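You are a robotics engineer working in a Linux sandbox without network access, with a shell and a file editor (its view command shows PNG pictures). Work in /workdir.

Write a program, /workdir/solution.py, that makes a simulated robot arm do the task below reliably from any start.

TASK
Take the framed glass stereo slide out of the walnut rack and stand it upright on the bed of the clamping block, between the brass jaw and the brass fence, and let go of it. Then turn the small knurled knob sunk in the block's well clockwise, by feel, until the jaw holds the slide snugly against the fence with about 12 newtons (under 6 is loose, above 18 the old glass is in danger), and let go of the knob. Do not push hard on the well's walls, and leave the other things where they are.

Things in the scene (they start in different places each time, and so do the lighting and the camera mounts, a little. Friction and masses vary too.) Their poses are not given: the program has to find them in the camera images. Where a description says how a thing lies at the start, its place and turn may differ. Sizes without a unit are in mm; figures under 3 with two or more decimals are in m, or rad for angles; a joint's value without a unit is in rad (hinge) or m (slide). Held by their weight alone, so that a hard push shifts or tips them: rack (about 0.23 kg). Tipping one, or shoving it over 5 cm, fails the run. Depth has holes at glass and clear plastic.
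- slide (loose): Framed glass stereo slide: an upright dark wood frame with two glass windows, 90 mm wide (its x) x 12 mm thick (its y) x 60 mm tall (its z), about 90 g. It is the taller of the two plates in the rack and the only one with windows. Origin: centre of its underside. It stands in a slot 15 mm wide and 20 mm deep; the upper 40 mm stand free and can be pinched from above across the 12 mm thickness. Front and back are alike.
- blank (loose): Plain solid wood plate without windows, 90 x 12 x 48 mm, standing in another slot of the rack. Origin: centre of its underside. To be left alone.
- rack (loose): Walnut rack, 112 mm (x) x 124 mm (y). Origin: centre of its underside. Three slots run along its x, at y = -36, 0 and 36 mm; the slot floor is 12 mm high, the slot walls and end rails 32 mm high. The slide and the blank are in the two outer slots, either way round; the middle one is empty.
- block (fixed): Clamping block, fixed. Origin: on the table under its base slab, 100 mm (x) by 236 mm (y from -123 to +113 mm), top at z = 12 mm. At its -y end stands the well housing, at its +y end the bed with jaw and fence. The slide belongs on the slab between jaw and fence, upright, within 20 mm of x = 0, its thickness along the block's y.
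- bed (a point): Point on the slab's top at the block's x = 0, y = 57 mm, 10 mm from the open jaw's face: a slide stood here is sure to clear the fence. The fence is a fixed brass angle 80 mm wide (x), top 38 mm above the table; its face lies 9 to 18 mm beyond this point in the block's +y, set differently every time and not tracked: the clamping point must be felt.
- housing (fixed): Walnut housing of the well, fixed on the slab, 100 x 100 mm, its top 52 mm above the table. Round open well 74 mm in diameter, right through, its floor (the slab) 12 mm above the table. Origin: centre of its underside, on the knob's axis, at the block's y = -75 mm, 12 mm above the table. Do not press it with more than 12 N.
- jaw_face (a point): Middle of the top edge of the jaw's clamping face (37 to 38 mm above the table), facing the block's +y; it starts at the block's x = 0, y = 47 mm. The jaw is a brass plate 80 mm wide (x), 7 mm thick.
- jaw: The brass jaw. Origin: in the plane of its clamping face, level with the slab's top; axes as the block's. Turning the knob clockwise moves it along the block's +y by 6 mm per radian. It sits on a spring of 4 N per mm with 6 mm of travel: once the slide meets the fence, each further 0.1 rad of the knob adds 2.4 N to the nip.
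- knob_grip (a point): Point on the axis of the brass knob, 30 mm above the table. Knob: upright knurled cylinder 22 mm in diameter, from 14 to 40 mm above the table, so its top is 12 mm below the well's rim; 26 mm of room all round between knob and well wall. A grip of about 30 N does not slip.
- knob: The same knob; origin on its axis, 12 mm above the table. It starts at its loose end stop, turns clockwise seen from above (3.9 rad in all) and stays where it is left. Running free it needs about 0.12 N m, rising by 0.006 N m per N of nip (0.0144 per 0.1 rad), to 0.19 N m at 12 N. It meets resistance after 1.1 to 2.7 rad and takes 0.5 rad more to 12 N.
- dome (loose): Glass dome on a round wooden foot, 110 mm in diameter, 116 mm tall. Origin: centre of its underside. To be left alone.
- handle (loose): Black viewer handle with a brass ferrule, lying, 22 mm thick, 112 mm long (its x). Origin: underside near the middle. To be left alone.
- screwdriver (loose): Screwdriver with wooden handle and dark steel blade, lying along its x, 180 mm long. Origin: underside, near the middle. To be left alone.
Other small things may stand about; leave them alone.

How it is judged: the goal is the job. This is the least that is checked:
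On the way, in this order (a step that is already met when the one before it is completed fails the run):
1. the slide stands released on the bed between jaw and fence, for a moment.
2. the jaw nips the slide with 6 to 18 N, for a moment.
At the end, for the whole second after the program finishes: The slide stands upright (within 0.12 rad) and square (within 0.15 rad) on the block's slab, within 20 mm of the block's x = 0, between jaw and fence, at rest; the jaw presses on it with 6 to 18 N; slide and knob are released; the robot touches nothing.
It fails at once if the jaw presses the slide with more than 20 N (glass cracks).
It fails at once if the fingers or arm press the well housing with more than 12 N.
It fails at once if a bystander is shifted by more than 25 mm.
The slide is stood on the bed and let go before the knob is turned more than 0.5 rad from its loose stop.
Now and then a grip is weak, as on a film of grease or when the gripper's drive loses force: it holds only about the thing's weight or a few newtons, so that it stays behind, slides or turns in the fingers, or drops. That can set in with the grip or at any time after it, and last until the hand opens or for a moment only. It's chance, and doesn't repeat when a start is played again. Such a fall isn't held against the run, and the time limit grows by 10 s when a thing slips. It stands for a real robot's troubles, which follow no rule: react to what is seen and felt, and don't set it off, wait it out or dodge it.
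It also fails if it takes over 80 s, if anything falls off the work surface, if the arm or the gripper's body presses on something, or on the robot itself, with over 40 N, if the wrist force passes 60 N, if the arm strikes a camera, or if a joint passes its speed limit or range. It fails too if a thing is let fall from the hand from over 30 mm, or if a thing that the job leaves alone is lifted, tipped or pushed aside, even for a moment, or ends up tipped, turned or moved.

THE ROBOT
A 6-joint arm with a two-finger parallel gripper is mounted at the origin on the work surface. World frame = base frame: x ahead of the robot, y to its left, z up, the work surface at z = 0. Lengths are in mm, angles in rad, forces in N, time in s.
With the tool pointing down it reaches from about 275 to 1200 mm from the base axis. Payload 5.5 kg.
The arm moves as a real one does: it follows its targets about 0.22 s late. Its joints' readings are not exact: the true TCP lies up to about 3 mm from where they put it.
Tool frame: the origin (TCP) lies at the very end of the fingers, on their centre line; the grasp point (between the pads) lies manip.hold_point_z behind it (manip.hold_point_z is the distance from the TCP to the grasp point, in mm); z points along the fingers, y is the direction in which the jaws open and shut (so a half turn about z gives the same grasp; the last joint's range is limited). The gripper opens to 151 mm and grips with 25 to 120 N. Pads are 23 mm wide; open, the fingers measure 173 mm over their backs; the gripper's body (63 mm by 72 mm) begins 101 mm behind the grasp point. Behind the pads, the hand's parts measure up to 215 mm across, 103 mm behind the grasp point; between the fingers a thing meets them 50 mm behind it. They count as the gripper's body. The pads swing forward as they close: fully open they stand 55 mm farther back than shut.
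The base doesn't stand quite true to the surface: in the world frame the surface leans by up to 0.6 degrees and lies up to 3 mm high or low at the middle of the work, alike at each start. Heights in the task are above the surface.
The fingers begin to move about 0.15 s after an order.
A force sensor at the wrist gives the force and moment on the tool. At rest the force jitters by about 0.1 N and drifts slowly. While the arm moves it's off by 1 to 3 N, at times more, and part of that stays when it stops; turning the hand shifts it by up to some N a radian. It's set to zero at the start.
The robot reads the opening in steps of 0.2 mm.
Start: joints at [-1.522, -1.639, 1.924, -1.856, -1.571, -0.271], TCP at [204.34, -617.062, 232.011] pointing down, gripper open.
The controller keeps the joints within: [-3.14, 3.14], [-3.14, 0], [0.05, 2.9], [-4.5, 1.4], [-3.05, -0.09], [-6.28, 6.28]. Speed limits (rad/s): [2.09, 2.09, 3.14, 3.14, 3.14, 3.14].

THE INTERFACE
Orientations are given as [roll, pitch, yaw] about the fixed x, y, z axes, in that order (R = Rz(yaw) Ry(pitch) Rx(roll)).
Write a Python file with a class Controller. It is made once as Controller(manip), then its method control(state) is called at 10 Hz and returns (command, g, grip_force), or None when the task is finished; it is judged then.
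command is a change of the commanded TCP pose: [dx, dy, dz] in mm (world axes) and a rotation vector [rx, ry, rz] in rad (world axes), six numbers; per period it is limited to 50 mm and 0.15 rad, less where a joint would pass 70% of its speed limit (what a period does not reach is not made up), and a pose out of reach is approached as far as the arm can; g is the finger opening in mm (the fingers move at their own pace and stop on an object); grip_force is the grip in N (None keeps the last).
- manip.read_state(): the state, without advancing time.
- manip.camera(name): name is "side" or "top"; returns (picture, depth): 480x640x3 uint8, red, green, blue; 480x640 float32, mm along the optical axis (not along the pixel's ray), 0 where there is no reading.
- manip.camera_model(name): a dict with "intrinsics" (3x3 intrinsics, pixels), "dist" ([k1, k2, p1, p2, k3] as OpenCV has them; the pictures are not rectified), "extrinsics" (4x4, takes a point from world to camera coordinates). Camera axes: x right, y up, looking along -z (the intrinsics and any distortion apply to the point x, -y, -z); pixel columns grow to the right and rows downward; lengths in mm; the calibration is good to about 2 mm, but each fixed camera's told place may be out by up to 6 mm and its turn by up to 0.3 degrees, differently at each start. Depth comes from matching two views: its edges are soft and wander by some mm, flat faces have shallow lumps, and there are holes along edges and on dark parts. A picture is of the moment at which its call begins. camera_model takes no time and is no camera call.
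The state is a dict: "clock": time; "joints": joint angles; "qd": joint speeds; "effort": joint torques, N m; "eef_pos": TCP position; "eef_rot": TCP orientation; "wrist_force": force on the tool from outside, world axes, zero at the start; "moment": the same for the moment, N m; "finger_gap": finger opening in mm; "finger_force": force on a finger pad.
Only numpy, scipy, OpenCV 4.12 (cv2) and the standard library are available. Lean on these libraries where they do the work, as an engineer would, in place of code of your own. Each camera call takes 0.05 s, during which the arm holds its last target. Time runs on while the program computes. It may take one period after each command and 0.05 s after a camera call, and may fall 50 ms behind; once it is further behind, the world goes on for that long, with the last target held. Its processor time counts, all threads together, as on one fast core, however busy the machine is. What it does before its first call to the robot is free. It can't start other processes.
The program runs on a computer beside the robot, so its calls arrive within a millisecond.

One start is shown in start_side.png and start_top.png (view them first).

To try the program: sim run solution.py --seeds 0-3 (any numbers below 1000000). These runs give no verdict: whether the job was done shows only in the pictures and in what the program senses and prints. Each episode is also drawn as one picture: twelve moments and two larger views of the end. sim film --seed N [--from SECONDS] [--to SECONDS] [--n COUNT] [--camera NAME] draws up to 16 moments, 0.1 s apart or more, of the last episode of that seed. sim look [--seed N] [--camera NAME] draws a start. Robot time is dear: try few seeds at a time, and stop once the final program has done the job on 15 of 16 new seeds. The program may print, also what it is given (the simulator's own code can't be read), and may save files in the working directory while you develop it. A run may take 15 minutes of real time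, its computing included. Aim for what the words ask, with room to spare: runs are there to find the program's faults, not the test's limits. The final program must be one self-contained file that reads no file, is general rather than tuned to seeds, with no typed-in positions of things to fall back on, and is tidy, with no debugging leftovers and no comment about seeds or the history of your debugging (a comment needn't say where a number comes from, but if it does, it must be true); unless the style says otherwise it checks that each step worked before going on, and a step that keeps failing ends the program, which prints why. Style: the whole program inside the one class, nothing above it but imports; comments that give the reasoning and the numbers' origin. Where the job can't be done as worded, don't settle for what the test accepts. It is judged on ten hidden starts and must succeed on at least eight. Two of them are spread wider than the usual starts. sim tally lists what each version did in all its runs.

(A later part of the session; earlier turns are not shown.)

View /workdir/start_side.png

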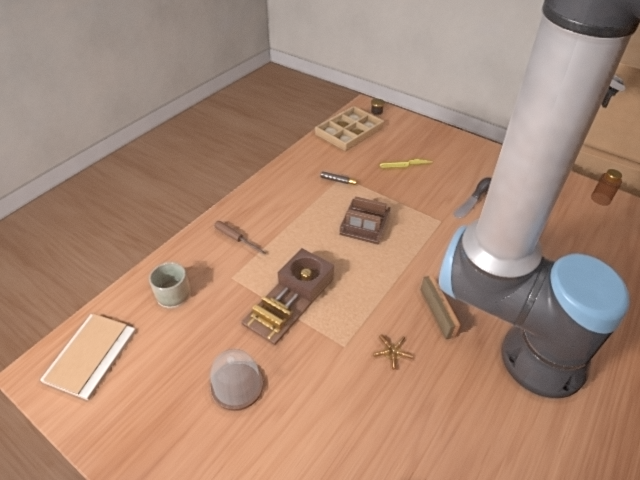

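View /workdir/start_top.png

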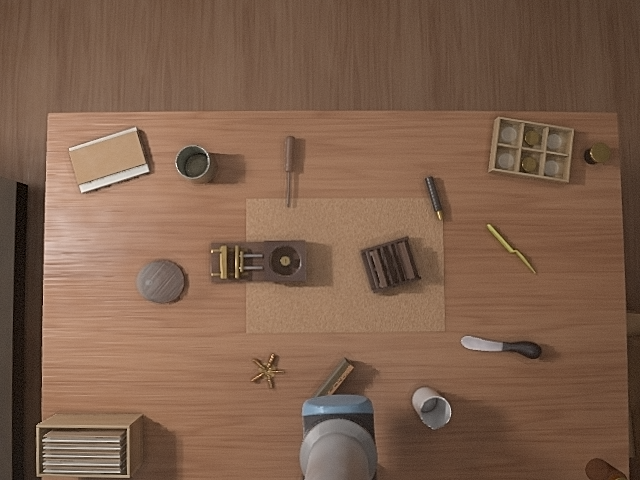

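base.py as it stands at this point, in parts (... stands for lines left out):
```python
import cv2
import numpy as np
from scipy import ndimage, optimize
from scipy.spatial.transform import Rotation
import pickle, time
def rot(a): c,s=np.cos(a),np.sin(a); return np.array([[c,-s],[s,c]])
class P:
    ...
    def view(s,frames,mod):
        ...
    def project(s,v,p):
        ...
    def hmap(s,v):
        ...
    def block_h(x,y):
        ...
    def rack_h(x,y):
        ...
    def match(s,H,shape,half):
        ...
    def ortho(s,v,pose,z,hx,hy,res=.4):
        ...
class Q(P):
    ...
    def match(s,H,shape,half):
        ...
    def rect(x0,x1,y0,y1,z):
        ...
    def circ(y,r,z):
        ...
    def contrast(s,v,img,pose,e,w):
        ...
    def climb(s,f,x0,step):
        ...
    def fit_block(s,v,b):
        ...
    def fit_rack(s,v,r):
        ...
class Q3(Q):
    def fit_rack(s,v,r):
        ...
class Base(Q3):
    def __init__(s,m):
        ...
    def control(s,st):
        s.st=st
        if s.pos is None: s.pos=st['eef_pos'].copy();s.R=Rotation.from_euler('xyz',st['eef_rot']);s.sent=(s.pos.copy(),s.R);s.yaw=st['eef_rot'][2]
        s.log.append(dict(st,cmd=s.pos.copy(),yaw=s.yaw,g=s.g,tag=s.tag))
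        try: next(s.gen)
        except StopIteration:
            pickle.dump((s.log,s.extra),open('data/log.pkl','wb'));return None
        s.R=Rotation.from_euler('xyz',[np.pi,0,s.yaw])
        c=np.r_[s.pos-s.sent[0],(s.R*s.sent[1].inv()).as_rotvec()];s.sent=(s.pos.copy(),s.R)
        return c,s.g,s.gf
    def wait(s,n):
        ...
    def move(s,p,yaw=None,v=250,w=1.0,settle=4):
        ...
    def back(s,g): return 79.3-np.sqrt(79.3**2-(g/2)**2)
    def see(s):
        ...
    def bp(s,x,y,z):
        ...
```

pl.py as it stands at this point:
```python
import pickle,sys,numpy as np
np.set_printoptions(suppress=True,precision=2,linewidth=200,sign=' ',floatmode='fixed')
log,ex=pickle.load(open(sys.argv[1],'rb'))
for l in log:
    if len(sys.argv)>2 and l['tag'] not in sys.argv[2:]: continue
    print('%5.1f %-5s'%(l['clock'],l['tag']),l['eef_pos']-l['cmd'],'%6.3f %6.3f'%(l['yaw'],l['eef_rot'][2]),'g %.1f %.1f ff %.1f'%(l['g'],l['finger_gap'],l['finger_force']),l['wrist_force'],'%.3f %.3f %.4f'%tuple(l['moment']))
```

```bash
cd /workdir; sed -i 's/s.off+=-sg/s.off+=sg/g' e1.txt
python3 - <<'E'
t=open('base.py').read()
t=t.replace("        try: next(s.gen)","        if len(s.log)==1: s.lf=open('data/log.pkl','wb')\n        pickle.dump(s.log[-1],s.lf);s.lf.flush()\n        try: next(s.gen)").replace("pickle.dump((s.log,s.extra),open('data/log.pkl','wb'))","pickle.dump(s.extra,open('data/extra.pkl','wb'))")
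open('base.py','w').write(t)
t=open('pl.py').read().replace("log,ex=pickle.load(open(sys.argv[1],'rb'))","""f=open(sys.argv[1],'rb');log=[]
try:
    while 1: log.append(pickle.load(f))
except Exception: pass""")
open('pl.py','w').write(t)
E
cat base.py e1.txt > e1.py; sim run e1.py --seeds 0-0; python3 pl.py data/log.pkl down px py well ky kx
```

```bash
cd /workdir; python3 pl.py data/log.pkl rot grip turn stop rel
```

```text
seed 0: ran (47.58 s, 1.07 s of it while the program computed)
  peaks (forces smoothed over 0.04 s; joint_speed as a share of its limit): {'wrist_N': 25.38, 'joint_speed': 0.38}
  printed:
    [546.73 172.83  -0.34  74.03] [ 516.29 -277.21    2.82] [-0.    0.01  0.66]
    -1.0 86.20800000000001
    -1.0 48.192
    [-3.29  0.02]
    -1.0 23.616000000000003
    -1.0 21.312
seed 0 drawn, picture: /workdir/pics/film_10_0.png
1 run
  6.9 down  [-0.02 -0.09  1.22] -1.913 -1.913 g 108.0 107.9 ff 0.0 [ 0.23 -0.14  0.10] 0.007 0.016 -0.0037
  7.0 down  [ 0.04 -0.03  4.40] -1.913 -1.913 g 108.0 107.9 ff 0.0 [ 0.23 -0.10  0.34] 0.019 0.001 0.0066
  7.1 down  [ 0.10 -0.01  8.55] -1.913 -1.913 g 108.0 107.9 ff 0.0 [ 0.27 -0.13  0.60] -0.003 -0.009 0.0088
  7.2 down  [  0.15   0.01  12.90] -1.913 -1.913 g 108.0 107.9 ff 0.0 [ 0.13  0.12  0.62] -0.009 0.018 0.0062
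  7.3 down  [  0.18   0.01  16.90] -1.913 -1.913 g 108.0 107.9 ff 0.0 [ 0.31 -0.32  0.10] -0.006 0.000 -0.0073
  7.4 down  [  0.22   0.02  20.27] -1.913 -1.913 g 108.0 107.9 ff 0.0 [ 0.67 -0.04  0.36] 0.005 0.015 -0.0047
  7.5 down  [  0.24   0.03  22.78] -1.913 -1.913 g 108.0 107.9 ff 0.0 [ 0.16  0.21  0.35] -0.008 0.011 0.0088
  7.6 down  [  0.26   0.04  24.31] -1.913 -1.913 g 108.0 107.9 ff 0.0 [ 0.66  0.09 -0.41] -0.014 0.016 0.0065
  7.7 down  [  0.26   0.04  24.78] -1.913 -1.913 g 108.0 107.9 ff 0.0 [-0.31 -0.12 -0.08] -0.005 0.019 0.0007
  7.8 down  [  0.27   0.03  24.20] -1.913 -1.913 g 108.0 107.9 ff 0.0 [ 0.18  0.07  0.02] -0.000 0.015 -0.0009
  7.9 down  [  0.23   0.04  22.54] -1.913 -1.913 g 108.0 107.9 ff 0.0 [ 0.45  0.43  0.32] -0.008 0.024 0.0045
  8.0 down  [  0.17   0.02  19.91] -1.913 -1.913 g 108.0 107.9 ff 0.0 [-0.07 -0.27 -0.25] -0.008 0.017 -0.0097
  8.1 down  [ 0.12 -0.00 16.42] -1.913 -1.913 g 108.0 107.9 ff 0.0 [ 0.35  0.44 -0.41] -0.022 0.014 0.0101
  8.2 down  [ 0.04 -0.01 12.20] -1.913 -1.913 g 108.0 107.9 ff 0.0 [-0.05  0.19 -0.24] 0.011 0.013 0.0034
  8.3 down  [-0.02 -0.01  7.47] -1.913 -1.913 g 108.0 107.9 ff 0.0 [ 0.49 -0.11 -0.38] -0.004 0.008 0.0031
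  8.4 down  [-0.09 -0.02  3.58] -1.913 -1.913 g 108.0 107.9 ff 0.0 [ 0.22 -0.52 -0.43] 0.007 0.016 0.0073
  8.5 down  [-0.08 -0.03  1.56] -1.913 -1.913 g 108.0 107.9 ff 0.0 [ 0.21 -0.24  0.02] 0.002 0.022 0.0065
  8.6 down  [-0.05 -0.02  0.65] -1.913 -1.913 g 108.0 107.9 ff 0.0 [ 0.38 -0.19 -0.18] -0.013 0.013 -0.0112
  8.7 down  [-0.02 -0.02  0.28] -1.913 -1.913 g 108.0 107.9 ff 0.0 [ 0.32 -0.23 -0.11] -0.003 0.026 -0.0076
  8.8 down  [-0.00 -0.01  0.12] -1.913 -1.913 g 108.0 107.9 ff 0.0 [ 0.56 -0.19 -0.02] -0.004 0.008 0.0029
  8.9 down  [ 0.01 -0.00  0.06] -1.913 -1.913 g 108.0 107.9 ff 0.0 [ 0.31 -0.22 -0.08] 0.007 0.023 -0.0010
  9.0 down  [-0.01 -0.00  0.02] -1.913 -1.913 g 108.0 107.9 ff 0.0 [ 0.36 -0.28  0.00] -0.008 -0.004 0.0024
  9.1 down  [ 0.00 -0.01  0.02] -1.913 -1.913 g 108.0 107.9 ff 0.0 [ 0.34 -0.15  0.12] -0.015 0.015 0.0011
  9.2 px    [ 0.00 -0.00  0.01] -1.913 -1.913 g 107.0 107.9 ff 0.0 [ 0.27 -0.20  0.10] -0.009 0.008 -0.0064
  9.3 px    [ 0.01 -0.01  0.00] -1.913 -1.913 g 106.0 106.9 ff 0.0 [ 0.32 -0.08  0.10] -0.008 0.009 0.0025
  9.4 px    [ 0.01 -0.01  0.01] -1.913 -1.913 g 105.0 106.0 ff 0.0 [ 0.37 -0.11  0.07] -0.013 0.018 0.0043
  9.5 px    [ 0.00 -0.00  0.01] -1.913 -1.913 g 104.0 105.0 ff 0.0 [ 0.41 -0.11  0.02] -0.005 0.007 -0.0071
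  9.6 px    [ 0.01 -0.01  0.00] -1.913 -1.913 g 103.0 104.1 ff 0.0 [ 0.35 -0.16 -0.00] -0.011 0.004 0.0017
  9.7 px    [ 0.01 -0.01  0.01] -1.913 -1.913 g 102.0 103.1 ff 0.0 [ 0.25 -0.26  0.01] -0.000 0.001 -0.0001
  9.8 px    [-0.00  0.00 -0.00] -1.913 -1.913 g 101.0 102.0 ff 0.0 [ 0.24 -0.21  0.14] -0.004 0.007 0.0036
  9.9 px    [-0.00 -0.01  0.00] -1.913 -1.913 g 100.0 101.0 ff 0.0 [ 0.29 -0.15  0.05] 0.003 0.017 0.0063
 10.0 px    [ 0.00 -0.01  0.00] -1.913 -1.913 g 99.0 100.0 ff 0.0 [ 0.25 -0.20  0.09] -0.007 0.014 0.0079
 10.1 px    [ 0.01 -0.01  0.01] -1.913 -1.913 g 98.0 99.1 ff 0.0 [ 0.20 -0.22  0.13] 0.002 0.012 -0.0026
 10.2 px    [ 0.00  0.00  0.00] -1.913 -1.913 g 97.0 98.1 ff 0.0 [ 0.37 -0.23  0.08] -0.010 0.019 0.0039
 10.3 px    [-0.01  0.00  0.00] -1.913 -1.913 g 96.0 97.0 ff 0.0 [ 0.33 -0.27  0.13] -0.001 0.002 -0.0090
 10.4 px    [ 0.00  0.00  0.00] -1.913 -1.913 g 95.0 96.0 ff 0.0 [ 0.37 -0.22  0.16] -0.015 0.003 -0.0069
 10.5 px    [ 0.01 -0.00  0.01] -1.913 -1.913 g 94.0 95.0 ff 0.0 [ 0.34 -0.30  0.10] -0.007 0.003 0.0136
 10.6 px    [ 0.01 -0.01  0.01] -1.913 -1.913 g 93.0 94.1 ff 0.0 [ 0.26 -0.24  0.06] -0.002 0.014 0.0164
 10.7 px    [-0.00 -0.01  0.00] -1.913 -1.913 g 92.0 93.1 ff 0.0 [ 0.31 -0.18  0.09] -0.004 0.009 0.0170
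 10.8 px    [-0.00 -0.01 -0.00] -1.913 -1.913 g 91.0 92.0 ff 0.0 [ 0.34 -0.21  0.03] -0.002 0.019 0.0081
 10.9 px    [-0.01 -0.01  0.00] -1.913 -1.913 g 90.0 91.0 ff 0.0 [ 0.35 -0.21  0.07] -0.000 0.020 0.0010
 11.0 px    [ 0.00 -0.02  0.00] -1.913 -1.913 g 89.0 90.0 ff 0.0 [ 0.32 -0.34  0.06] -0.012 0.004 0.0087
 11.1 px    [ 0.01 -0.01  0.00] -1.913 -1.913 g 88.0 89.1 ff 0.0 [ 0.24 -0.16 -0.03] -0.008 0.016 -0.0027
 11.2 px    [-0.02  0.00  0.00] -1.913 -1.913 g 87.0 88.1 ff 0.5 [-0.90  0.06  0.96] 0.087 0.454 0.0030
 11.3 px    [-0.32  0.14 -0.05] -1.913 -1.913 g 86.0 87.2 ff 2.3 [-4.46  1.27  4.47] 0.608 1.917 -0.0224
 11.4 px    [-0.63  0.26 -0.10] -1.913 -1.913 g 86.0 86.2 ff 4.5 [-8.61  2.10  9.25] 1.026 3.757 -0.0043
 11.5 px    [-0.65  0.29 -0.10] -1.913 -1.913 g 86.0 86.2 ff 4.5 [-8.40  2.03  9.07] 0.926 3.706 -0.0017
 11.6 px    [-0.65  0.28 -0.10] -1.913 -1.913 g 86.0 86.2 ff 4.4 [-8.42  1.99  9.10] 0.914 3.690 0.0040
 11.7 px    [-0.65  0.29 -0.10] -1.913 -1.913 g 86.0 86.2 ff 4.4 [-8.44  1.89  9.08] 0.926 3.687 0.0072
 11.8 px    [-0.65  0.29 -0.09] -1.913 -1.913 g 86.0 86.2 ff 4.4 [-8.32  2.05  9.10] 0.923 3.691 -0.0011
 17.6 py    [ 0.00 -0.00  0.01] -0.342 -0.342 g 73.0 73.9 ff 0.0 [-0.60 -0.21  0.06] -0.021 0.034 0.0029
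 17.7 py    [ 0.00 -0.01  0.00] -0.342 -0.342 g 72.0 73.0 ff 0.0 [-0.72 -0.12 -0.02] 0.004 0.042 0.0154
 17.8 py    [ 0.00 -0.01  0.00] -0.342 -0.342 g 71.0 72.0 ff 0.0 [-0.54 -0.23  0.07] -0.003 0.052 0.0025
 17.9 py    [ 0.01 -0.01  0.01] -0.342 -0.342 g 70.0 71.0 ff 0.0 [-0.64 -0.14  0.05] -0.007 0.041 0.0063
 18.0 py    [ 0.00  0.00  0.00] -0.342 -0.342 g 69.0 70.1 ff 0.0 [-0.54 -0.15  0.21] 0.002 0.043 0.0049
 18.1 py    [ 0.00 -0.01  0.01] -0.342 -0.342 g 68.0 69.1 ff 0.0 [-0.62 -0.12  0.12] -0.011 0.040 0.0102
 18.2 py    [ 0.01 -0.01  0.01] -0.342 -0.342 g 67.0 68.0 ff 0.0 [-0.62 -0.27  0.08] -0.019 0.051 0.0020
 18.3 py    [ 0.01 -0.01  0.01] -0.342 -0.342 g 66.0 67.0 ff 0.0 [-0.59 -0.21  0.14] -0.014 0.051 0.0148
 18.4 py    [ 0.01 -0.00  0.01] -0.342 -0.342 g 65.0 66.0 ff 0.0 [-0.60 -0.14  0.19] 0.007 0.043 0.0094
 18.5 py    [ 0.00 -0.01  0.01] -0.342 -0.342 g 64.0 65.1 ff 0.0 [-0.62 -0.22  0.18] -0.002 0.038 0.0068
 18.6 py    [ 0.01 -0.02  0.01] -0.342 -0.342 g 63.0 63.9 ff 0.0 [-0.62 -0.20 -0.08] 0.002 0.056 0.0116
 18.7 py    [ 0.00 -0.02 -0.00] -0.342 -0.342 g 62.0 63.0 ff 0.0 [-0.65 -0.15  0.06] -0.019 0.050 0.0017
 18.8 py    [ 0.01 -0.00  0.01] -0.342 -0.342 g 61.0 62.0 ff 0.0 [-0.60 -0.28  0.03] 0.010 0.048 0.0112
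 18.9 py    [ 0.01 -0.01  0.02] -0.342 -0.342 g 60.0 61.1 ff 0.0 [-0.67 -0.22  0.05] -0.011 0.037 0.0010
 19.0 py    [-0.01 -0.01 -0.01] -0.342 -0.342 g 59.0 60.1 ff 0.0 [-0.59 -0.26  0.02] -0.006 0.049 -0.0009
 19.1 py    [ 0.00 -0.01  0.01] -0.342 -0.342 g 58.0 58.9 ff 0.0 [-0.57 -0.28  0.12] -0.007 0.039 0.0144
 19.2 py    [ 0.01 -0.01  0.00] -0.342 -0.342 g 57.0 58.0 ff 0.0 [-0.56 -0.23  0.19] -0.010 0.037 0.0082
 19.3 py    [-0.00 -0.01 -0.00] -0.342 -0.342 g 56.0 57.0 ff 0.0 [-0.59 -0.14 -0.00] -0.002 0.049 -0.0033
 19.4 py    [ 0.00 -0.01  0.00] -0.342 -0.342 g 55.0 56.1 ff 0.0 [-0.60 -0.15  0.12] -0.013 0.037 -0.0043
 19.5 py    [ 0.02 -0.02  0.02] -0.342 -0.342 g 54.0 55.1 ff 0.0 [-0.53 -0.29  0.04] -0.013 0.043 -0.0058
 19.6 py    [ 0.00 -0.01  0.01] -0.342 -0.342 g 53.0 54.0 ff 0.0 [-0.55 -0.15  0.03] -0.010 0.045 0.0041
 19.7 py    [ 0.01 -0.01  0.02] -0.342 -0.342 g 52.0 53.0 ff 0.0 [-0.61 -0.18  0.12] 0.002 0.035 0.0099
 19.8 py    [ 0.01 -0.01  0.02] -0.342 -0.342 g 51.0 52.0 ff 0.0 [-0.65 -0.19  0.06] -0.009 0.050 0.0093
 19.9 py    [ 0.01 -0.00  0.00] -0.342 -0.342 g 50.0 51.1 ff 0.0 [-0.55 -0.21  0.11] 0.006 0.045 -0.0019
 20.0 py    [ 0.01 -0.04  0.01] -0.342 -0.342 g 49.0 50.1 ff 0.5 [-1.05 -1.14  0.98] -0.392 0.205 -0.0093
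 20.1 py    [ 0.02 -0.25  0.05] -0.342 -0.342 g 48.0 49.2 ff 2.0 [-2.58 -3.87  3.36] -1.516 0.822 0.0054
 20.2 py    [ 0.03 -0.48  0.10] -0.342 -0.343 g 48.0 48.2 ff 3.4 [-4.03 -6.32  5.47] -2.560 1.389 0.0078
 20.3 py    [ 0.00 -0.52  0.10] -0.342 -0.343 g 48.0 48.2 ff 3.3 [-3.66 -5.99  5.30] -2.421 1.317 -0.0046
 20.4 py    [ 0.02 -0.52  0.12] -0.342 -0.343 g 48.0 48.2 ff 3.3 [-3.72 -6.08  5.15] -2.431 1.328 -0.0095
 20.5 py    [-0.01 -0.51  0.10] -0.342 -0.343 g 48.0 48.2 ff 3.3 [-3.65 -5.99  5.35] -2.428 1.319 0.0041
 20.6 py    [ 0.02 -0.52  0.12] -0.342 -0.343 g 48.0 48.2 ff 3.3 [-3.71 -5.91  5.26] -2.425 1.334 0.0031
 23.8 well  [ 0.20  0.24  0.35] -0.342 -0.342 g 34.0 34.0 ff 0.0 [-0.39 -0.07  0.11] 0.003 0.052 0.0095
 23.9 well  [ 0.10  0.09  1.09] -0.342 -0.342 g 34.0 34.0 ff 0.0 [-0.50 -0.15 -0.05] -0.000 0.045 0.0102
 24.0 well  [ 0.07  0.04  2.12] -0.342 -0.342 g 34.0 34.0 ff 0.0 [-0.63  0.14 -0.10] 0.004 0.042 0.0060
 24.1 well  [ 0.05  0.01  3.22] -0.342 -0.342 g 34.0 34.0 ff 0.0 [-0.39  0.01 -0.05] -0.007 0.039 0.0166
 24.2 well  [ 0.05  0.00  4.28] -0.342 -0.342 g 34.0 34.0 ff 0.0 [-0.22 -0.15  0.37] -0.018 0.019 0.0097
 24.3 well  [ 0.05 -0.01  5.24] -0.342 -0.342 g 34.0 34.0 ff 0.0 [-0.62 -0.19  0.68] -0.003 0.030 0.0009
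 24.4 well  [ 0.04 -0.01  6.04] -0.342 -0.342 g 34.0 34.0 ff 0.0 [-0.64 -0.27  0.50] -0.009 0.033 0.0162
 24.5 well  [ 0.05 -0.01  6.68] -0.342 -0.342 g 34.0 34.0 ff 0.0 [-0.81 -0.38  0.44] 0.014 0.035 0.0109
 24.6 well  [ 0.03 -0.01  7.09] -0.342 -0.342 g 34.0 34.0 ff 0.0 [-0.43  0.02  0.37] -0.008 0.045 0.0083
 24.7 well  [ 0.04 -0.01  7.31] -0.342 -0.342 g 34.0 34.0 ff 0.0 [-1.32  0.02  0.16] 0.002 0.065 0.0114
 24.8 well  [ 0.03 -0.01  7.30] -0.342 -0.342 g 34.0 34.0 ff 0.0 [-0.66  0.01 -0.41] 0.010 0.043 0.0073
 24.9 well  [ 0.03 -0.00  7.08] -0.342 -0.342 g 34.0 34.0 ff 0.0 [-0.69  0.05 -0.08] 0.009 0.039 0.0116
 25.0 well  [ 0.02 -0.02  6.63] -0.342 -0.342 g 34.0 34.0 ff 0.0 [-0.44 -0.24 -0.32] -0.005 0.032 -0.0053
 25.1 well  [ 0.01 -0.01  5.99] -0.342 -0.342 g 34.0 34.0 ff 0.0 [-0.73 -0.20 -0.10] -0.003 0.033 0.0256
 25.2 well  [ 0.01 -0.01  5.16] -0.342 -0.342 g 34.0 34.0 ff 0.0 [-0.35 -0.46  0.01] 0.009 0.050 0.0109
 25.3 well  [ 0.00 -0.01  4.18] -0.342 -0.342 g 34.0 34.0 ff 0.0 [-0.86 -0.01  0.11] 0.003 0.059 0.0037
 25.4 well  [-0.01 -0.00  3.07] -0.342 -0.342 g 34.0 34.0 ff 0.0 [-0.59 -0.07 -0.34] -0.000 0.034 0.0034
 25.5 well  [-0.02 -0.01  1.87] -0.342 -0.342 g 34.0 34.0 ff 0.0 [-0.48 -0.20 -0.10] 0.004 0.036 0.0035
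 25.6 well  [-0.03 -0.01  0.89] -0.342 -0.342 g 34.0 34.0 ff 0.0 [-0.66 -0.23  0.06] 0.010 0.041 -0.0077
 25.7 well  [-0.02 -0.01  0.39] -0.342 -0.342 g 34.0 34.0 ff 0.0 [-0.79 -0.11  0.30] 0.000 0.043 -0.0022
 25.8 well  [-0.00 -0.01  0.17] -0.342 -0.342 g 34.0 34.0 ff 0.0 [-0.72 -0.13  0.16] 0.001 0.031 0.0036
 25.9 well  [ 0.00 -0.01  0.08] -0.342 -0.342 g 34.0 34.0 ff 0.0 [-0.62 -0.13  0.31] 0.005 0.048 0.0021
 26.0 well  [-0.00 -0.01  0.04] -0.342 -0.342 g 34.0 34.0 ff 0.0 [-0.72 -0.05  0.24] 0.015 0.053 0.0090
 26.1 well  [ 0.00 -0.01  0.02] -0.342 -0.342 g 34.0 34.0 ff 0.0 [-0.61 -0.08  0.25] -0.004 0.034 -0.0025
 26.2 well  [ 0.00 -0.01  0.01] -0.342 -0.342 g 34.0 34.0 ff 0.0 [-0.59 -0.05  0.32] -0.003 0.043 0.0010
 26.3 well  [ 0.00 -0.01  0.01] -0.342 -0.342 g 34.0 34.0 ff 0.0 [-0.69 -0.11  0.27] 0.009 0.033 -0.0020
 26.5 ky    [-0.00 -0.01  0.00] -0.342 -0.342 g 33.5 34.0 ff 0.0 [-0.68 -0.17  0.26] -0.006 0.050 0.0089
 26.6 ky    [ 0.01 -0.00  0.01] -0.342 -0.342 g 33.0 33.6 ff 0.0 [-0.56 -0.12  0.21] -0.001 0.041 0.0130
 26.7 ky    [ 0.01 -0.01  0.01] -0.342 -0.342 g 32.5 33.0 ff 0.0 [-0.62 -0.08  0.26] 0.002 0.050 0.0097
 26.8 ky    [ 0.01 -0.01  0.01] -0.342 -0.342 g 32.0 32.4 ff 0.0 [-0.64 -0.05  0.19] -0.004 0.038 0.0131
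 26.9 ky    [ 0.01 -0.01  0.01] -0.342 -0.342 g 31.5 32.1 ff 0.0 [-0.62 -0.11  0.30] -0.003 0.045 0.0039
 27.0 ky    [ 0.01 -0.01  0.02] -0.342 -0.342 g 31.0 31.5 ff 0.0 [-0.67 -0.09  0.24] -0.008 0.033 -0.0063
 27.1 ky    [ 0.01 -0.00  0.01] -0.342 -0.342 g 30.5 31.1 ff 0.0 [-0.67 -0.12  0.22] 0.014 0.044 0.0187
 27.2 ky    [-0.00 -0.01 -0.00] -0.342 -0.342 g 30.0 30.5 ff 0.0 [-0.63 -0.10  0.26] -0.002 0.043 0.0218
 27.3 ky    [-0.01 -0.00 -0.00] -0.342 -0.342 g 29.5 30.0 ff 0.0 [-0.59 -0.11  0.31] -0.005 0.053 0.0103
 27.4 ky    [ 0.01 -0.01  0.01] -0.342 -0.342 g 29.0 29.6 ff 0.0 [-0.66 -0.11  0.26] -0.010 0.042 -0.0020
 27.5 ky    [ 0.00 -0.01  0.00] -0.342 -0.342 g 28.5 29.0 ff 0.0 [-0.71 -0.04  0.22] 0.001 0.047 0.0095
 27.6 ky    [ 0.00 -0.01  0.00] -0.342 -0.342 g 28.0 28.6 ff 0.0 [-0.61 -0.07  0.24] -0.009 0.051 0.0056
 27.7 ky    [ 0.00 -0.02  0.01] -0.342 -0.342 g 27.5 28.0 ff 0.0 [-0.62 -0.04  0.22] 0.012 0.037 0.0038
 27.8 ky    [ 0.01 -0.00  0.01] -0.342 -0.342 g 27.0 27.5 ff 0.0 [-0.65 -0.12  0.19] -0.014 0.052 0.0147
 27.9 ky    [ 0.00 -0.01  0.00] -0.342 -0.342 g 26.5 27.1 ff 0.0 [-0.63 -0.13  0.25] 0.001 0.039 -0.0019
 28.0 ky    [ 0.00 -0.02  0.00] -0.342 -0.342 g 26.0 26.5 ff 0.0 [-0.75 -0.03  0.20] 0.003 0.052 0.0004
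 28.1 ky    [ 0.00 -0.01  0.00] -0.342 -0.342 g 25.5 25.9 ff 0.0 [-0.65 -0.11  0.39] 0.006 0.052 0.0040
 28.2 ky    [ 0.01 -0.01  0.01] -0.342 -0.342 g 25.0 25.5 ff 0.0 [-0.65 -0.16  0.30] 0.013 0.028 0.0093
 28.3 ky    [ 0.01 -0.01  0.01] -0.342 -0.342 g 24.5 25.0 ff 0.0 [-0.62 -0.12  0.21] -0.001 0.042 0.0110
 28.4 ky    [ 0.01 -0.05  0.02] -0.342 -0.342 g 24.0 24.6 ff 0.4 [-0.95 -0.89  0.85] -0.308 0.221 -0.0014
 28.5 ky    [-0.01 -0.17  0.02] -0.342 -0.342 g 23.5 24.0 ff 1.2 [-2.22 -2.40  1.99] -0.858 0.647 -0.0161
 28.6 ky    [-0.04 -0.28  0.04] -0.342 -0.342 g 23.5 23.6 ff 2.1 [-2.88 -3.65  3.28] -1.411 1.050 -0.0160
 28.7 ky    [-0.05 -0.30  0.05] -0.342 -0.342 g 23.5 23.6 ff 2.0 [-2.93 -3.46  3.10] -1.353 0.997 -0.0174
 28.8 ky    [-0.05 -0.31  0.04] -0.342 -0.343 g 23.5 23.6 ff 2.0 [-3.00 -3.33  3.01] -1.344 0.998 -0.0186
 28.9 ky    [-0.06 -0.30  0.04] -0.342 -0.343 g 23.5 23.6 ff 2.0 [-2.95 -3.42  3.00] -1.351 1.001 -0.0182
 29.0 ky    [-0.04 -0.30  0.06] -0.342 -0.342 g 23.5 23.6 ff 2.0 [-2.96 -3.34  2.99] -1.358 0.986 -0.0108
 29.1 ky    [-0.06 -0.30  0.04] -0.342 -0.342 g 32.0 23.6 ff 2.0 [-2.86 -3.47  3.07] -1.363 1.004 -0.0296
 29.2 ky    [-0.01 -0.09  0.02] -0.342 -0.342 g 32.0 30.0 ff 0.0 [-0.46 -0.12  0.12] 0.015 0.036 0.0181
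 29.3 ky    [ 0.01 -0.01  0.01] -0.342 -0.342 g 32.0 32.1 ff 0.0 [-0.51 -0.18 -0.02] -0.003 0.033 0.0122
 29.4 ky    [-0.00 -0.01 -0.00] -0.342 -0.342 g 32.0 32.1 ff 0.0 [-0.62 -0.10 -0.04] 0.004 0.037 0.0046
 32.4 kx    [-0.00 -0.01  0.00]  1.228  1.228 g 31.5 32.1 ff 0.0 [-0.62 -0.99  0.13] -0.032 0.031 0.0155
 32.5 kx    [-0.00 -0.01  0.00]  1.228  1.228 g 31.0 31.5 ff 0.0 [-0.55 -0.99  0.20] -0.027 0.038 0.0175
 32.6 kx    [ 0.01 -0.01  0.01]  1.228  1.228 g 30.5 31.1 ff 0.0 [-0.52 -0.99  0.13] -0.030 0.037 0.0059
 32.7 kx    [ 0.01 -0.01  0.01]  1.228  1.228 g 30.0 30.5 ff 0.0 [-0.53 -0.98  0.11] -0.037 0.043 0.0191
 32.8 kx    [ 0.01 -0.00  0.01]  1.228  1.228 g 29.5 30.0 ff 0.0 [-0.53 -0.96  0.23] -0.029 0.021 0.0162
 32.9 kx    [ 0.02 -0.01  0.02]  1.228  1.228 g 29.0 29.6 ff 0.0 [-0.53 -1.00  0.14] -0.037 0.049 0.0193
 33.0 kx    [ 0.01 -0.01  0.01]  1.228  1.228 g 28.5 29.0 ff 0.0 [-0.61 -0.92  0.19] -0.026 0.048 0.0128
 33.1 kx    [ 0.01 -0.00  0.00]  1.228  1.228 g 28.0 28.6 ff 0.0 [-0.49 -0.99  0.17] -0.031 0.036 0.0046
 33.2 kx    [-0.00 -0.01 -0.00]  1.228  1.228 g 27.5 28.0 ff 0.0 [-0.56 -0.99  0.13] -0.023 0.046 -0.0016
 33.3 kx    [-0.00 -0.01  0.01]  1.228  1.228 g 27.0 27.5 ff 0.0 [-0.44 -0.97  0.09] -0.025 0.041 0.0091
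 33.4 kx    [ 0.02 -0.01  0.02]  1.228  1.228 g 26.5 27.1 ff 0.0 [-0.53 -0.92  0.16] -0.039 0.040 0.0065
 33.5 kx    [-0.00 -0.01  0.00]  1.228  1.228 g 26.0 26.5 ff 0.0 [-0.51 -1.02  0.09] -0.035 0.046 0.0161
 33.6 kx    [ 0.00 -0.01  0.00]  1.228  1.228 g 25.5 25.9 ff 0.0 [-0.45 -0.92  0.09] -0.030 0.053 0.0131
 33.7 kx    [ 0.01 -0.01  0.01]  1.228  1.228 g 25.0 25.5 ff 0.0 [-0.50 -0.98  0.20] -0.023 0.046 0.0089
 33.8 kx    [ 0.00 -0.01  0.01]  1.228  1.228 g 24.5 25.0 ff 0.0 [-0.50 -0.98  0.17] -0.020 0.043 0.0003
 33.9 kx    [-0.01 -0.01  0.00]  1.228  1.228 g 24.0 24.6 ff 0.0 [-0.56 -1.02  0.07] -0.033 0.056 0.0271
 34.0 kx    [ 0.00 -0.00  0.00]  1.228  1.228 g 23.5 24.0 ff 0.0 [-0.58 -1.08  0.10] -0.033 0.046 -0.0008
 34.1 kx    [-0.01 -0.01 -0.00]  1.228  1.228 g 23.0 23.4 ff 0.0 [-0.58 -0.95  0.13] -0.016 0.060 0.0022
 34.2 kx    [ 0.01 -0.01  0.01]  1.228  1.228 g 22.5 23.0 ff 0.0 [-0.58 -0.97  0.30] -0.034 0.044 0.0084
 34.3 kx    [-0.00 -0.01 -0.01]  1.228  1.228 g 22.0 22.5 ff 0.0 [-0.52 -1.08  0.19] -0.037 0.054 0.0130
 34.4 kx    [ 0.05 -0.02  0.03]  1.228  1.228 g 21.5 22.1 ff 0.3 [ 0.05 -1.23  0.09] -0.109 -0.171 0.0106
 34.5 kx    [ 0.09 -0.03  0.07]  1.228  1.228 g 21.0 21.7 ff 3.7 [-0.67 -1.10  1.10] -0.070 0.093 0.0140
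 34.6 kx    [ 0.12 -0.04  0.11]  1.228  1.228 g 21.0 21.3 ff 7.9 [-1.36 -1.22  2.58] -0.060 0.383 0.0102
 34.7 kx    [ 0.11 -0.03  0.12]  1.228  1.228 g 21.0 21.3 ff 7.9 [-1.20 -1.09  2.35] -0.070 0.307 0.0143
 34.8 kx    [ 0.11 -0.02  0.12]  1.228  1.228 g 21.0 21.3 ff 7.9 [-1.07 -1.09  2.38] -0.072 0.312 0.0154
 34.9 kx    [ 0.11 -0.03  0.11]  1.228  1.228 g 21.0 21.3 ff 7.9 [-1.19 -1.02  2.43] -0.068 0.286 0.0068
 35.0 kx    [ 0.11 -0.03  0.11]  1.228  1.228 g 21.0 21.3 ff 7.9 [-1.16 -1.16  2.30] -0.073 0.303 0.0255
 35.1 kx    [ 0.10 -0.03  0.10]  1.228  1.228 g 28.0 21.3 ff 7.9 [-1.22 -1.15  2.36] -0.064 0.303 0.0007
 35.2 kx    [ 0.04 -0.01  0.05]  1.228  1.228 g 28.0 27.1 ff 0.0 [-0.59 -1.13  0.15] -0.028 0.041 0.0132
 35.3 kx    [ 0.02 -0.01  0.02]  1.228  1.228 g 28.0 28.0 ff 0.0 [-0.69 -1.01  0.14] -0.036 0.038 0.0229
 35.4 kx    [-0.00 -0.01  0.00]  1.228  1.228 g 28.0 28.0 ff 0.0 [-0.59 -1.05  0.06] -0.030 0.035 0.0199
 35.5 kx    [-0.31  0.11  0.01]  1.228  1.228 g 28.0 28.0 ff 0.0 [-0.83 -0.98  0.13] -0.023 0.053 0.0039
 35.6 kx    [-0.20  0.06  0.01]  1.228  1.228 g 28.0 28.0 ff 0.0 [-0.67 -1.13  0.22] -0.047 0.050 0.0010
 35.7 kx    [-0.10  0.03  0.01]  1.228  1.228 g 28.0 28.0 ff 0.0 [-0.57 -1.16  0.11] -0.031 0.043 0.0048
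 35.8 kx    [-0.03 -0.00  0.01]  1.228  1.228 g 28.0 28.0 ff 0.0 [-0.62 -1.02  0.09] -0.034 0.052 0.0126
 35.9 kx    [-0.00 -0.00  0.02]  1.228  1.228 g 28.0 28.0 ff 0.0 [-0.77 -1.14  0.05] -0.038 0.042 0.0248
 36.0 kx    [-0.01 -0.01  0.00]  1.228  1.228 g 28.0 28.0 ff 0.0 [-0.71 -1.21  0.15] -0.045 0.044 0.0130
 36.1 kx    [ 0.01 -0.01  0.01]  1.228  1.228 g 28.0 28.0 ff 0.0 [-0.72 -1.11  0.13] -0.024 0.046 0.0145
 36.2 kx    [ 0.00 -0.01  0.01]  1.228  1.228 g 28.0 28.0 ff 0.0 [-0.71 -1.08  0.17] -0.034 0.065 0.0137
 36.3 kx    [ 0.00 -0.00  0.01]  1.228  1.228 g 28.0 28.0 ff 0.0 [-0.63 -1.05  0.25] -0.027 0.044 0.0174
```

```text
 29.5 rot   [ 0.01  0.01  0.01] -0.334 -0.342 g 32.0 32.1 ff 0.0 [-0.47 -0.08 -0.04] -0.002 0.043 -0.0037
 29.6 rot   [ 0.01  0.01  0.00] -0.307 -0.338 g 32.0 32.1 ff 0.0 [-0.79 -0.06 -0.09] 0.021 0.043 0.0098
 29.7 rot   [ 0.02  0.02  0.01] -0.265 -0.325 g 32.0 32.1 ff 0.0 [-0.69 -0.04 -0.20] -0.004 0.032 0.0044
 29.8 rot   [ 0.02  0.04  0.01] -0.206 -0.299 g 32.0 32.1 ff 0.0 [-0.90  0.46  0.31] -0.002 0.042 0.0053
 29.9 rot   [ 0.02  0.05  0.00] -0.133 -0.258 g 32.0 32.1 ff 0.0 [-0.51  0.20 -0.25] 0.003 0.048 -0.0101
 30.0 rot   [ 0.03  0.07  0.00] -0.047 -0.202 g 32.0 32.1 ff 0.0 [-0.26  0.46 -0.34] -0.000 0.039 0.0097
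 30.1 rot   [ 0.04  0.09  0.01]  0.050 -0.132 g 32.0 32.1 ff 0.0 [-0.53 -0.26  0.15] -0.005 0.042 0.0046
 30.2 rot   [ 0.04  0.09  0.01]  0.156 -0.049 g 32.0 32.1 ff 0.0 [-0.50 -0.45  0.78] -0.006 0.054 -0.0022
 30.3 rot   [ 0.05  0.10  0.01]  0.268  0.045 g 32.0 32.1 ff 0.0 [-0.33 -0.28 -0.18] -0.013 0.049 0.0092
 30.4 rot   [ 0.05  0.11  0.00]  0.384  0.147 g 32.0 32.1 ff 0.0 [-0.54 -0.07 -0.56] 0.001 0.056 0.0147
 30.5 rot   [ 0.05  0.11  0.01]  0.502  0.256 g 32.0 32.1 ff 0.0 [-1.20 -0.40 -0.11] -0.014 0.057 0.0086
 30.6 rot   [ 0.04  0.12  0.01]  0.618  0.369 g 32.0 32.1 ff 0.0 [-0.53 -1.34 -0.14] -0.018 0.040 0.0091
 30.7 rot   [ 0.05  0.11  0.01]  0.730  0.484 g 32.0 32.1 ff 0.0 [-1.24 -0.86  0.27] -0.020 0.048 0.0114
 30.8 rot   [ 0.04  0.11  0.00]  0.836  0.598 g 32.0 32.1 ff 0.0 [-1.24  0.05  0.05] -0.004 0.052 0.0006
 30.9 rot   [ 0.05  0.10  0.01]  0.933  0.709 g 32.0 32.1 ff 0.0 [-1.22 -0.52  0.21] -0.027 0.047 0.0131
 31.0 rot   [ 0.05  0.09  0.01]  1.019  0.813 g 32.0 32.1 ff 0.0 [-1.00 -0.74  0.52] -0.018 0.030 0.0235
 31.1 rot   [ 0.03  0.08  0.01]  1.092  0.910 g 32.0 32.1 ff 0.0 [-1.15 -0.97  0.11] -0.020 0.064 0.0057
 31.2 rot   [ 0.04  0.07  0.01]  1.151  0.996 g 32.0 32.1 ff 0.0 [-0.82 -0.62 -0.07] -0.031 0.039 0.0161
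 31.3 rot   [ 0.03  0.06  0.01]  1.194  1.069 g 32.0 32.1 ff 0.0 [-0.72 -0.29 -0.43] -0.039 0.045 0.0256
 31.4 rot   [ 0.03  0.03  0.01]  1.220  1.129 g 32.0 32.1 ff 0.0 [-0.90 -0.99 -0.17] -0.026 0.051 -0.0006
 31.5 rot   [ 0.01  0.02  0.01]  1.228  1.173 g 32.0 32.1 ff 0.0 [-0.81 -0.87  0.33] -0.030 0.058 0.0227
 31.6 rot   [ 0.01  0.01  0.01]  1.228  1.201 g 32.0 32.1 ff 0.0 [-0.84 -1.07  0.17] -0.030 0.045 0.0139
 31.7 rot   [ 0.01 -0.00  0.01]  1.228  1.216 g 32.0 32.1 ff 0.0 [-0.54 -0.92  0.08] -0.037 0.041 0.0130
 31.8 rot   [ 0.01 -0.01  0.01]  1.228  1.223 g 32.0 32.1 ff 0.0 [-0.58 -0.93  0.15] -0.027 0.039 0.0200
 31.9 rot   [ 0.01 -0.01  0.01]  1.228  1.226 g 32.0 32.1 ff 0.0 [-0.58 -0.92  0.19] -0.031 0.027 0.0046
 32.0 rot   [ 0.00  0.00  0.01]  1.228  1.227 g 32.0 32.1 ff 0.0 [-0.64 -1.02  0.15] -0.037 0.050 0.0216
 32.1 rot   [ 0.01 -0.01  0.00]  1.228  1.228 g 32.0 32.1 ff 0.0 [-0.51 -0.92  0.23] -0.031 0.050 0.0115
 32.2 rot   [ 0.00 -0.01  0.00]  1.228  1.228 g 32.0 32.1 ff 0.0 [-0.61 -1.02  0.14] -0.046 0.039 0.0032
 32.3 rot   [ 0.00 -0.01  0.00]  1.228  1.228 g 32.0 32.1 ff 0.0 [-0.62 -0.99  0.01] -0.024 0.037 0.0187
 36.4 grip  [-0.00 -0.01  0.00]  1.228  1.228 g 10.0 28.0 ff 0.0 [-0.67 -1.11  0.32] -0.044 0.031 0.0160
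 36.5 grip  [ 0.00 -0.01  0.01]  1.228  1.228 g 10.0 21.7 ff 2.6 [-3.40 -0.54  4.52] 0.382 1.580 0.0132
 36.6 grip  [ 0.02  0.02  0.28]  1.228  1.228 g 10.0 19.0 ff 34.4 [-9.02 -0.01 14.56] 0.369 3.401 -0.0081
 36.7 grip  [ 0.02  0.02  0.29]  1.228  1.229 g 10.0 19.0 ff 34.4 [-8.68 -0.09 14.35] 0.338 3.310 -0.0169
 36.8 grip  [ 0.01  0.03  0.29]  1.228  1.228 g 10.0 19.0 ff 34.4 [-8.73 -0.06 14.24] 0.364 3.287 -0.0034
 36.9 grip  [ 0.02  0.03  0.29]  1.228  1.229 g 10.0 19.0 ff 34.4 [-8.84 -0.15 14.26] 0.337 3.279 -0.0162
 37.0 grip  [ 0.02  0.02  0.29]  1.228  1.228 g 10.0 19.0 ff 34.4 [-8.79 -0.03 14.37] 0.342 3.297 -0.0086
 37.1 grip  [ 0.01  0.02  0.29]  1.228  1.229 g 10.0 19.0 ff 34.4 [-8.71 -0.12 14.26] 0.342 3.286 -0.0073
 37.2 grip  [ 0.01  0.03  0.29]  1.228  1.229 g 10.0 19.0 ff 34.4 [-8.72 -0.09 14.27] 0.350 3.298 0.0066
 37.3 grip  [ 0.01  0.02  0.29]  1.228  1.228 g 10.0 19.0 ff 34.4 [-8.76 -0.13 14.26] 0.353 3.292 -0.0104
 37.4 grip  [ 0.02  0.02  0.30]  1.228  1.228 g 10.0 19.0 ff 34.4 [-8.63 -0.10 14.32] 0.347 3.297 -0.0119
 37.5 grip  [ 0.01  0.02  0.29]  1.228  1.228 g 10.0 19.0 ff 34.4 [-8.63 -0.07 14.24] 0.334 3.288 0.0019
 37.6 turn  [ 0.00  0.03  0.28]  1.178  1.227 g 10.0 19.0 ff 34.3 [-8.75 -0.26 14.25] 0.318 3.310 0.0531
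 37.7 turn  [ 0.01  0.02  0.29]  1.128  1.208 g 10.0 19.0 ff 34.3 [-8.79 -0.43 14.29] 0.307 3.291 0.1192
 37.8 turn  [ 0.02  0.01  0.29]  1.078  1.174 g 10.0 19.0 ff 34.3 [-8.71 -0.38 13.97] 0.275 3.228 0.1394
 37.9 turn  [ 0.03  0.00  0.29]  1.028  1.131 g 10.0 19.0 ff 34.2 [-8.35 -0.15 14.03] 0.256 3.150 0.1176
 38.0 turn  [ 0.04  0.00  0.30]  0.978  1.084 g 10.0 19.0 ff 34.2 [-7.78 -0.48 13.59] 0.231 3.067 0.1225
 38.1 turn  [ 0.06 -0.00  0.31]  0.928  1.035 g 10.0 19.0 ff 34.2 [-7.96 -0.22 13.65] 0.203 2.978 0.1248
 38.2 turn  [ 0.06 -0.01  0.30]  0.878  0.986 g 10.0 19.0 ff 34.2 [-8.08 -0.60 13.54] 0.169 2.894 0.1123
 38.3 turn  [ 0.10 -0.02  0.32]  0.828  0.936 g 10.0 19.0 ff 34.2 [-7.60 -0.09 12.44] 0.146 2.822 0.1209
 38.4 turn  [ 0.09 -0.03  0.31]  0.778  0.886 g 10.0 19.0 ff 34.2 [-7.54 -1.07 12.86] 0.102 2.751 0.1091
 38.5 turn  [ 0.10 -0.04  0.31]  0.728  0.836 g 10.0 19.0 ff 34.2 [-7.29 -0.59 12.47] 0.078 2.674 0.1210
 38.6 turn  [ 0.12 -0.05  0.32]  0.678  0.786 g 10.0 19.0 ff 34.2 [-7.16 -0.66 12.21] 0.016 2.597 0.1201
 38.7 turn  [ 0.13 -0.05  0.32]  0.628  0.736 g 10.0 19.0 ff 34.2 [-6.79 -0.58 11.48] -0.020 2.518 0.1083
 38.8 turn  [ 0.14 -0.07  0.33]  0.578  0.686 g 10.0 19.0 ff 34.3 [-6.29 -0.84 11.81] -0.088 2.454 0.1235
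 38.9 turn  [ 0.15 -0.08  0.32]  0.528  0.636 g 10.0 19.0 ff 34.3 [-6.84 -0.95 11.76] -0.143 2.358 0.1316
 39.0 turn  [ 0.17 -0.09  0.33]  0.478  0.586 g 10.0 19.0 ff 34.3 [-6.20 -0.93 11.39] -0.179 2.325 0.1223
 39.1 turn  [ 0.18 -0.11  0.33]  0.428  0.536 g 10.0 19.0 ff 34.3 [-6.39 -0.73 11.06] -0.255 2.255 0.1097
 39.2 turn  [ 0.19 -0.13  0.33]  0.378  0.486 g 10.0 19.0 ff 34.3 [-6.63 -1.11 10.82] -0.320 2.191 0.1319
 39.3 turn  [ 0.19 -0.14  0.33]  0.328  0.436 g 10.0 19.0 ff 34.3 [-5.96 -1.47 10.47] -0.390 2.133 0.1203
 39.4 turn  [ 0.19 -0.15  0.33]  0.278  0.386 g 10.0 19.0 ff 34.3 [-5.86 -1.63 10.84] -0.444 2.075 0.1223
 39.5 turn  [ 0.20 -0.17  0.34]  0.228  0.336 g 10.0 19.0 ff 34.3 [-6.44 -1.45 10.74] -0.529 2.032 0.1248
 39.6 turn  [ 0.22 -0.19  0.35]  0.178  0.286 g 10.0 19.0 ff 34.4 [-5.68 -1.82 10.03] -0.616 1.980 0.1172
 39.7 turn  [ 0.22 -0.21  0.34]  0.128  0.236 g 10.0 19.0 ff 34.4 [-5.43 -2.13 10.50] -0.691 1.965 0.1186
 39.8 turn  [ 0.23 -0.22  0.35]  0.078  0.186 g 10.0 19.0 ff 34.4 [-5.81 -2.60 10.15] -0.779 1.921 0.1247
 39.9 turn  [ 0.23 -0.23  0.34]  0.028  0.136 g 10.0 19.0 ff 34.4 [-5.11 -2.67  9.81] -0.856 1.907 0.1180
 40.0 turn  [ 0.23 -0.26  0.34] -0.022  0.086 g 10.0 19.0 ff 34.4 [-5.44 -2.64  9.52] -0.957 1.875 0.1017
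 40.1 turn  [ 0.24 -0.27  0.35] -0.072  0.036 g 10.0 19.0 ff 34.4 [-5.84 -2.78  9.68] -1.035 1.868 0.1076
 40.2 turn  [ 0.24 -0.30  0.35] -0.122 -0.014 g 10.0 19.0 ff 34.4 [-5.05 -2.77 10.03] -1.136 1.858 0.1155
 40.3 turn  [ 0.24 -0.32  0.35] -0.172 -0.064 g 10.0 19.0 ff 34.4 [-5.27 -2.72 10.31] -1.225 1.861 0.1138
 40.4 turn  [ 0.24 -0.33  0.35] -0.222 -0.114 g 10.0 19.0 ff 34.4 [-5.47 -3.31  9.98] -1.316 1.867 0.1070
 40.5 turn  [ 0.26 -0.36  0.37] -0.272 -0.164 g 10.0 19.0 ff 34.4 [-4.93 -3.74  9.72] -1.416 1.884 0.1133
 40.6 turn  [ 0.24 -0.38  0.36] -0.322 -0.214 g 10.0 19.0 ff 34.4 [-5.14 -3.70  9.87] -1.503 1.912 0.1168
 40.7 turn  [ 0.24 -0.40  0.36] -0.372 -0.264 g 10.0 19.0 ff 34.4 [-5.33 -4.70  9.69] -1.621 1.949 0.1138
 40.8 turn  [ 0.24 -0.42  0.36] -0.422 -0.314 g 10.0 19.0 ff 34.4 [-5.49 -4.45  9.82] -1.697 1.992 0.1141
 40.9 turn  [ 0.23 -0.44  0.36] -0.472 -0.364 g 10.0 19.0 ff 34.5 [-5.71 -4.61 10.54] -1.798 2.062 0.1177
 41.0 turn  [ 0.23 -0.46  0.36] -0.522 -0.414 g 10.0 19.0 ff 34.5 [-5.44 -5.24 10.15] -1.893 2.102 0.1142
 41.1 turn  [ 0.21 -0.47  0.35] -0.572 -0.464 g 10.0 19.0 ff 34.5 [-5.83 -5.07 10.46] -2.003 2.154 0.1125
 41.2 turn  [ 0.21 -0.50  0.36] -0.622 -0.514 g 10.0 19.0 ff 34.5 [-5.75 -5.16 10.89] -2.075 2.238 0.1126
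 41.3 turn  [ 0.20 -0.52  0.35] -0.672 -0.564 g 10.0 19.0 ff 34.5 [-5.72 -5.32 10.66] -2.163 2.320 0.1105
 41.4 turn  [ 0.20 -0.54  0.36] -0.722 -0.614 g 10.0 19.0 ff 34.6 [-6.55 -5.64 11.11] -2.266 2.434 0.1129
 41.5 turn  [ 0.17 -0.54  0.35] -0.772 -0.664 g 10.0 19.0 ff 34.6 [-6.42 -5.45 10.75] -2.341 2.544 0.1020
 41.6 turn  [ 0.16 -0.57  0.35] -0.822 -0.714 g 10.0 19.0 ff 34.6 [-6.65 -6.05 11.74] -2.415 2.627 0.1192
 41.7 turn  [ 0.14 -0.58  0.35] -0.872 -0.764 g 10.0 19.0 ff 34.7 [-7.09 -6.27 11.80] -2.490 2.742 0.1026
 41.8 turn  [ 0.14 -0.60  0.34] -0.922 -0.814 g 10.0 19.0 ff 34.7 [-7.47 -6.30 12.15] -2.577 2.866 0.1037
 41.9 turn  [ 0.11 -0.62  0.34] -0.972 -0.864 g 10.0 19.0 ff 34.8 [-7.55 -6.45 12.80] -2.637 2.990 0.1064
 42.0 turn  [ 0.10 -0.63  0.34] -1.022 -0.914 g 10.0 19.0 ff 34.8 [-7.64 -6.77 12.59] -2.704 3.134 0.1215
 42.1 turn  [ 0.09 -0.65  0.34] -1.072 -0.964 g 10.0 19.0 ff 34.9 [-7.70 -6.39 13.45] -2.763 3.266 0.1090
 42.2 turn  [ 0.07 -0.66  0.33] -1.122 -1.014 g 10.0 19.0 ff 34.9 [-7.88 -7.13 13.74] -2.825 3.405 0.1074
 42.3 turn  [ 0.06 -0.68  0.34] -1.172 -1.064 g 10.0 19.0 ff 34.9 [-8.41 -7.37 14.14] -2.888 3.544 0.1095
 42.4 turn  [ 0.03 -0.69  0.33] -1.222 -1.114 g 10.0 19.0 ff 35.0 [-8.89 -7.06 14.64] -2.917 3.713 0.1034
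 42.5 turn  [ 0.02 -0.70  0.34] -1.272 -1.164 g 10.0 19.0 ff 35.1 [-9.34 -7.55 15.05] -2.956 3.873 0.0994
 42.6 turn  [-0.02 -0.69  0.32] -1.322 -1.214 g 10.0 19.0 ff 35.1 [-9.91 -7.44 15.22] -2.973 4.010 0.0786
 42.7 turn  [-0.03 -0.69  0.32] -1.372 -1.264 g 10.0 19.0 ff 35.2 [-9.53 -7.53 16.05] -3.000 4.196 0.1106
 42.8 turn  [-0.04 -0.71  0.33] -1.422 -1.314 g 10.0 19.0 ff 35.2 [-9.86 -7.54 16.04] -3.025 4.332 0.1030
 42.9 turn  [-0.08 -0.71  0.31] -1.472 -1.364 g 10.0 19.0 ff 35.3 [-10.45  -7.17  16.66] -3.035 4.489 0.1069
 43.0 turn  [-0.09 -0.70  0.32] -1.522 -1.414 g 10.0 19.0 ff 35.3 [-11.03  -7.13  17.20] -3.024 4.646 0.0911
 43.1 turn  [-0.12 -0.71  0.31] -1.572 -1.464 g 10.0 19.0 ff 35.4 [-11.15  -7.59  17.92] -3.040 4.847 0.0816
 43.2 turn  [-0.14 -0.71  0.31] -1.622 -1.514 g 10.0 19.0 ff 35.4 [-11.30  -7.17  17.97] -3.014 4.956 0.0956
 43.3 turn  [-0.17 -0.70  0.30] -1.672 -1.564 g 10.0 19.0 ff 35.5 [-11.91  -8.09  19.06] -3.023 5.134 0.0986
 43.4 turn  [-0.19 -0.70  0.30] -1.722 -1.614 g 10.0 19.0 ff 35.5 [-12.31  -7.48  18.58] -2.980 5.281 0.0946
 43.5 turn  [-0.20 -0.69  0.30] -1.772 -1.664 g 10.0 19.0 ff 35.6 [-12.46  -7.64  19.50] -2.971 5.418 0.0805
 43.6 stop  [-0.24 -0.69  0.28] -1.772 -1.712 g 10.0 19.0 ff 35.6 [-12.87  -7.58  19.43] -2.927 5.567 0.0992
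 43.7 stop  [-0.24 -0.69  0.29] -1.772 -1.743 g 10.0 19.0 ff 35.6 [-12.99  -7.67  20.20] -2.913 5.652 0.0816
 43.8 stop  [-0.24 -0.68  0.29] -1.772 -1.759 g 10.0 19.0 ff 35.6 [-13.20  -7.49  20.31] -2.907 5.667 0.0880
 43.9 stop  [-0.24 -0.68  0.29] -1.772 -1.766 g 10.0 19.0 ff 35.7 [-13.18  -7.70  20.05] -2.901 5.664 0.0741
 44.0 stop  [-0.27 -0.68  0.28] -1.772 -1.769 g 10.0 19.0 ff 35.7 [-13.30  -7.69  20.11] -2.909 5.673 0.0846
 44.1 stop  [-0.24 -0.68  0.29] -1.772 -1.771 g 10.0 19.0 ff 35.7 [-13.28  -7.68  20.04] -2.899 5.689 0.0875
 44.2 stop  [-0.24 -0.67  0.29] -1.772 -1.771 g 10.0 19.0 ff 35.7 [-13.18  -7.48  20.13] -2.904 5.670 0.0910
 44.3 stop  [-0.25 -0.68  0.28] -1.772 -1.772 g 10.0 19.0 ff 35.7 [-13.29  -7.60  20.00] -2.904 5.683 0.1095
 44.4 rel   [-0.25 -0.68  0.29] -1.772 -1.772 g 32.0 19.0 ff 35.7 [-13.26  -7.72  20.01] -2.907 5.687 0.0910
 44.5 rel   [-0.28 -0.37  0.06] -1.772 -1.772 g 32.0 25.3 ff 0.0 [ 0.05  0.29  0.07] 0.014 0.063 0.0013
 44.6 rel   [ 0.01 -0.03  0.03] -1.772 -1.772 g 32.0 32.1 ff 0.0 [ 0.30  0.04  0.04] -0.001 0.015 -0.0031
 44.7 rel   [ 0.00 -0.01  0.01] -1.772 -1.772 g 32.0 32.1 ff 0.0 [ 0.28 -0.05 -0.05] 0.000 0.023 -0.0067
 44.8 rel   [ 0.01 -0.01  0.01] -1.772 -1.772 g 32.0 32.1 ff 0.0 [ 0.21 -0.07  0.03] -0.001 0.023 -0.0097
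 44.9 rel   [ 0.02 -0.01  0.02] -1.772 -1.772 g 32.0 32.1 ff 0.0 [ 0.28 -0.12  0.02] -0.001 0.019 -0.0037
 45.0 rel   [ 0.00 -0.01  0.01] -1.772 -1.772 g 32.0 32.1 ff 0.0 [ 0.29 -0.05  0.05] -0.002 0.026 0.0050
 45.1 rel   [ 0.00 -0.00  0.00] -1.772 -1.772 g 32.0 32.1 ff 0.0 [ 0.29 -0.11  0.13] 0.005 0.013 0.0075
 45.2 rel   [-0.03 -0.01 -2.77] -1.772 -1.772 g 32.0 32.1 ff 0.0 [ 0.20 -0.20 -0.07] -0.007 0.003 -0.0037
 45.3 rel   [-0.10  0.00 -9.70] -1.772 -1.772 g 32.0 32.1 ff 0.0 [ 0.02 -0.01 -0.53] 0.027 0.024 -0.0098
 45.4 rel   [ -0.16   0.00 -17.92] -1.772 -1.772 g 32.0 32.1 ff 0.0 [ 0.30 -0.26 -1.32] 0.003 0.022 0.0153
 45.5 rel   [ -0.11  -0.00 -24.69] -1.772 -1.772 g 32.0 32.1 ff 0.0 [-0.44 -0.25 -0.99] 0.010 0.021 -0.0068
 45.6 rel   [  0.06  -0.03 -28.25] -1.772 -1.772 g 32.0 32.1 ff 0.0 [ 0.41 -0.72 -0.60] 0.010 0.016 0.0005
 45.7 rel   [  0.26  -0.05 -27.73] -1.772 -1.772 g 32.0 32.1 ff 0.0 [ 0.27 -0.14 -0.35] -0.005 0.020 -0.0002
 45.8 rel   [  0.39  -0.06 -23.10] -1.772 -1.772 g 32.0 32.1 ff 0.0 [ 0.10 -0.14  0.46] -0.012 0.022 0.0089
 45.9 rel   [  0.44  -0.07 -14.95] -1.772 -1.772 g 32.0 32.1 ff 0.0 [-0.04 -0.63  0.69] 0.011 0.017 0.0019
 46.0 rel   [ 0.42 -0.05 -7.32] -1.772 -1.772 g 32.0 32.1 ff 0.0 [ 0.37 -0.27  0.30] 0.007 0.008 -0.0007
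 46.1 rel   [ 0.30 -0.04 -3.21] -1.772 -1.772 g 32.0 32.1 ff 0.0 [ 0.24 -0.24  0.37] 0.008 0.009 0.0028
 46.2 rel   [ 0.15 -0.02 -1.36] -1.772 -1.772 g 32.0 32.1 ff 0.0 [ 0.26 -0.20  0.21] -0.008 0.014 0.0038
 46.3 rel   [ 0.08 -0.01 -0.56] -1.772 -1.772 g 32.0 32.1 ff 0.0 [ 0.41 -0.14 -0.01] -0.001 0.002 -0.0074
```

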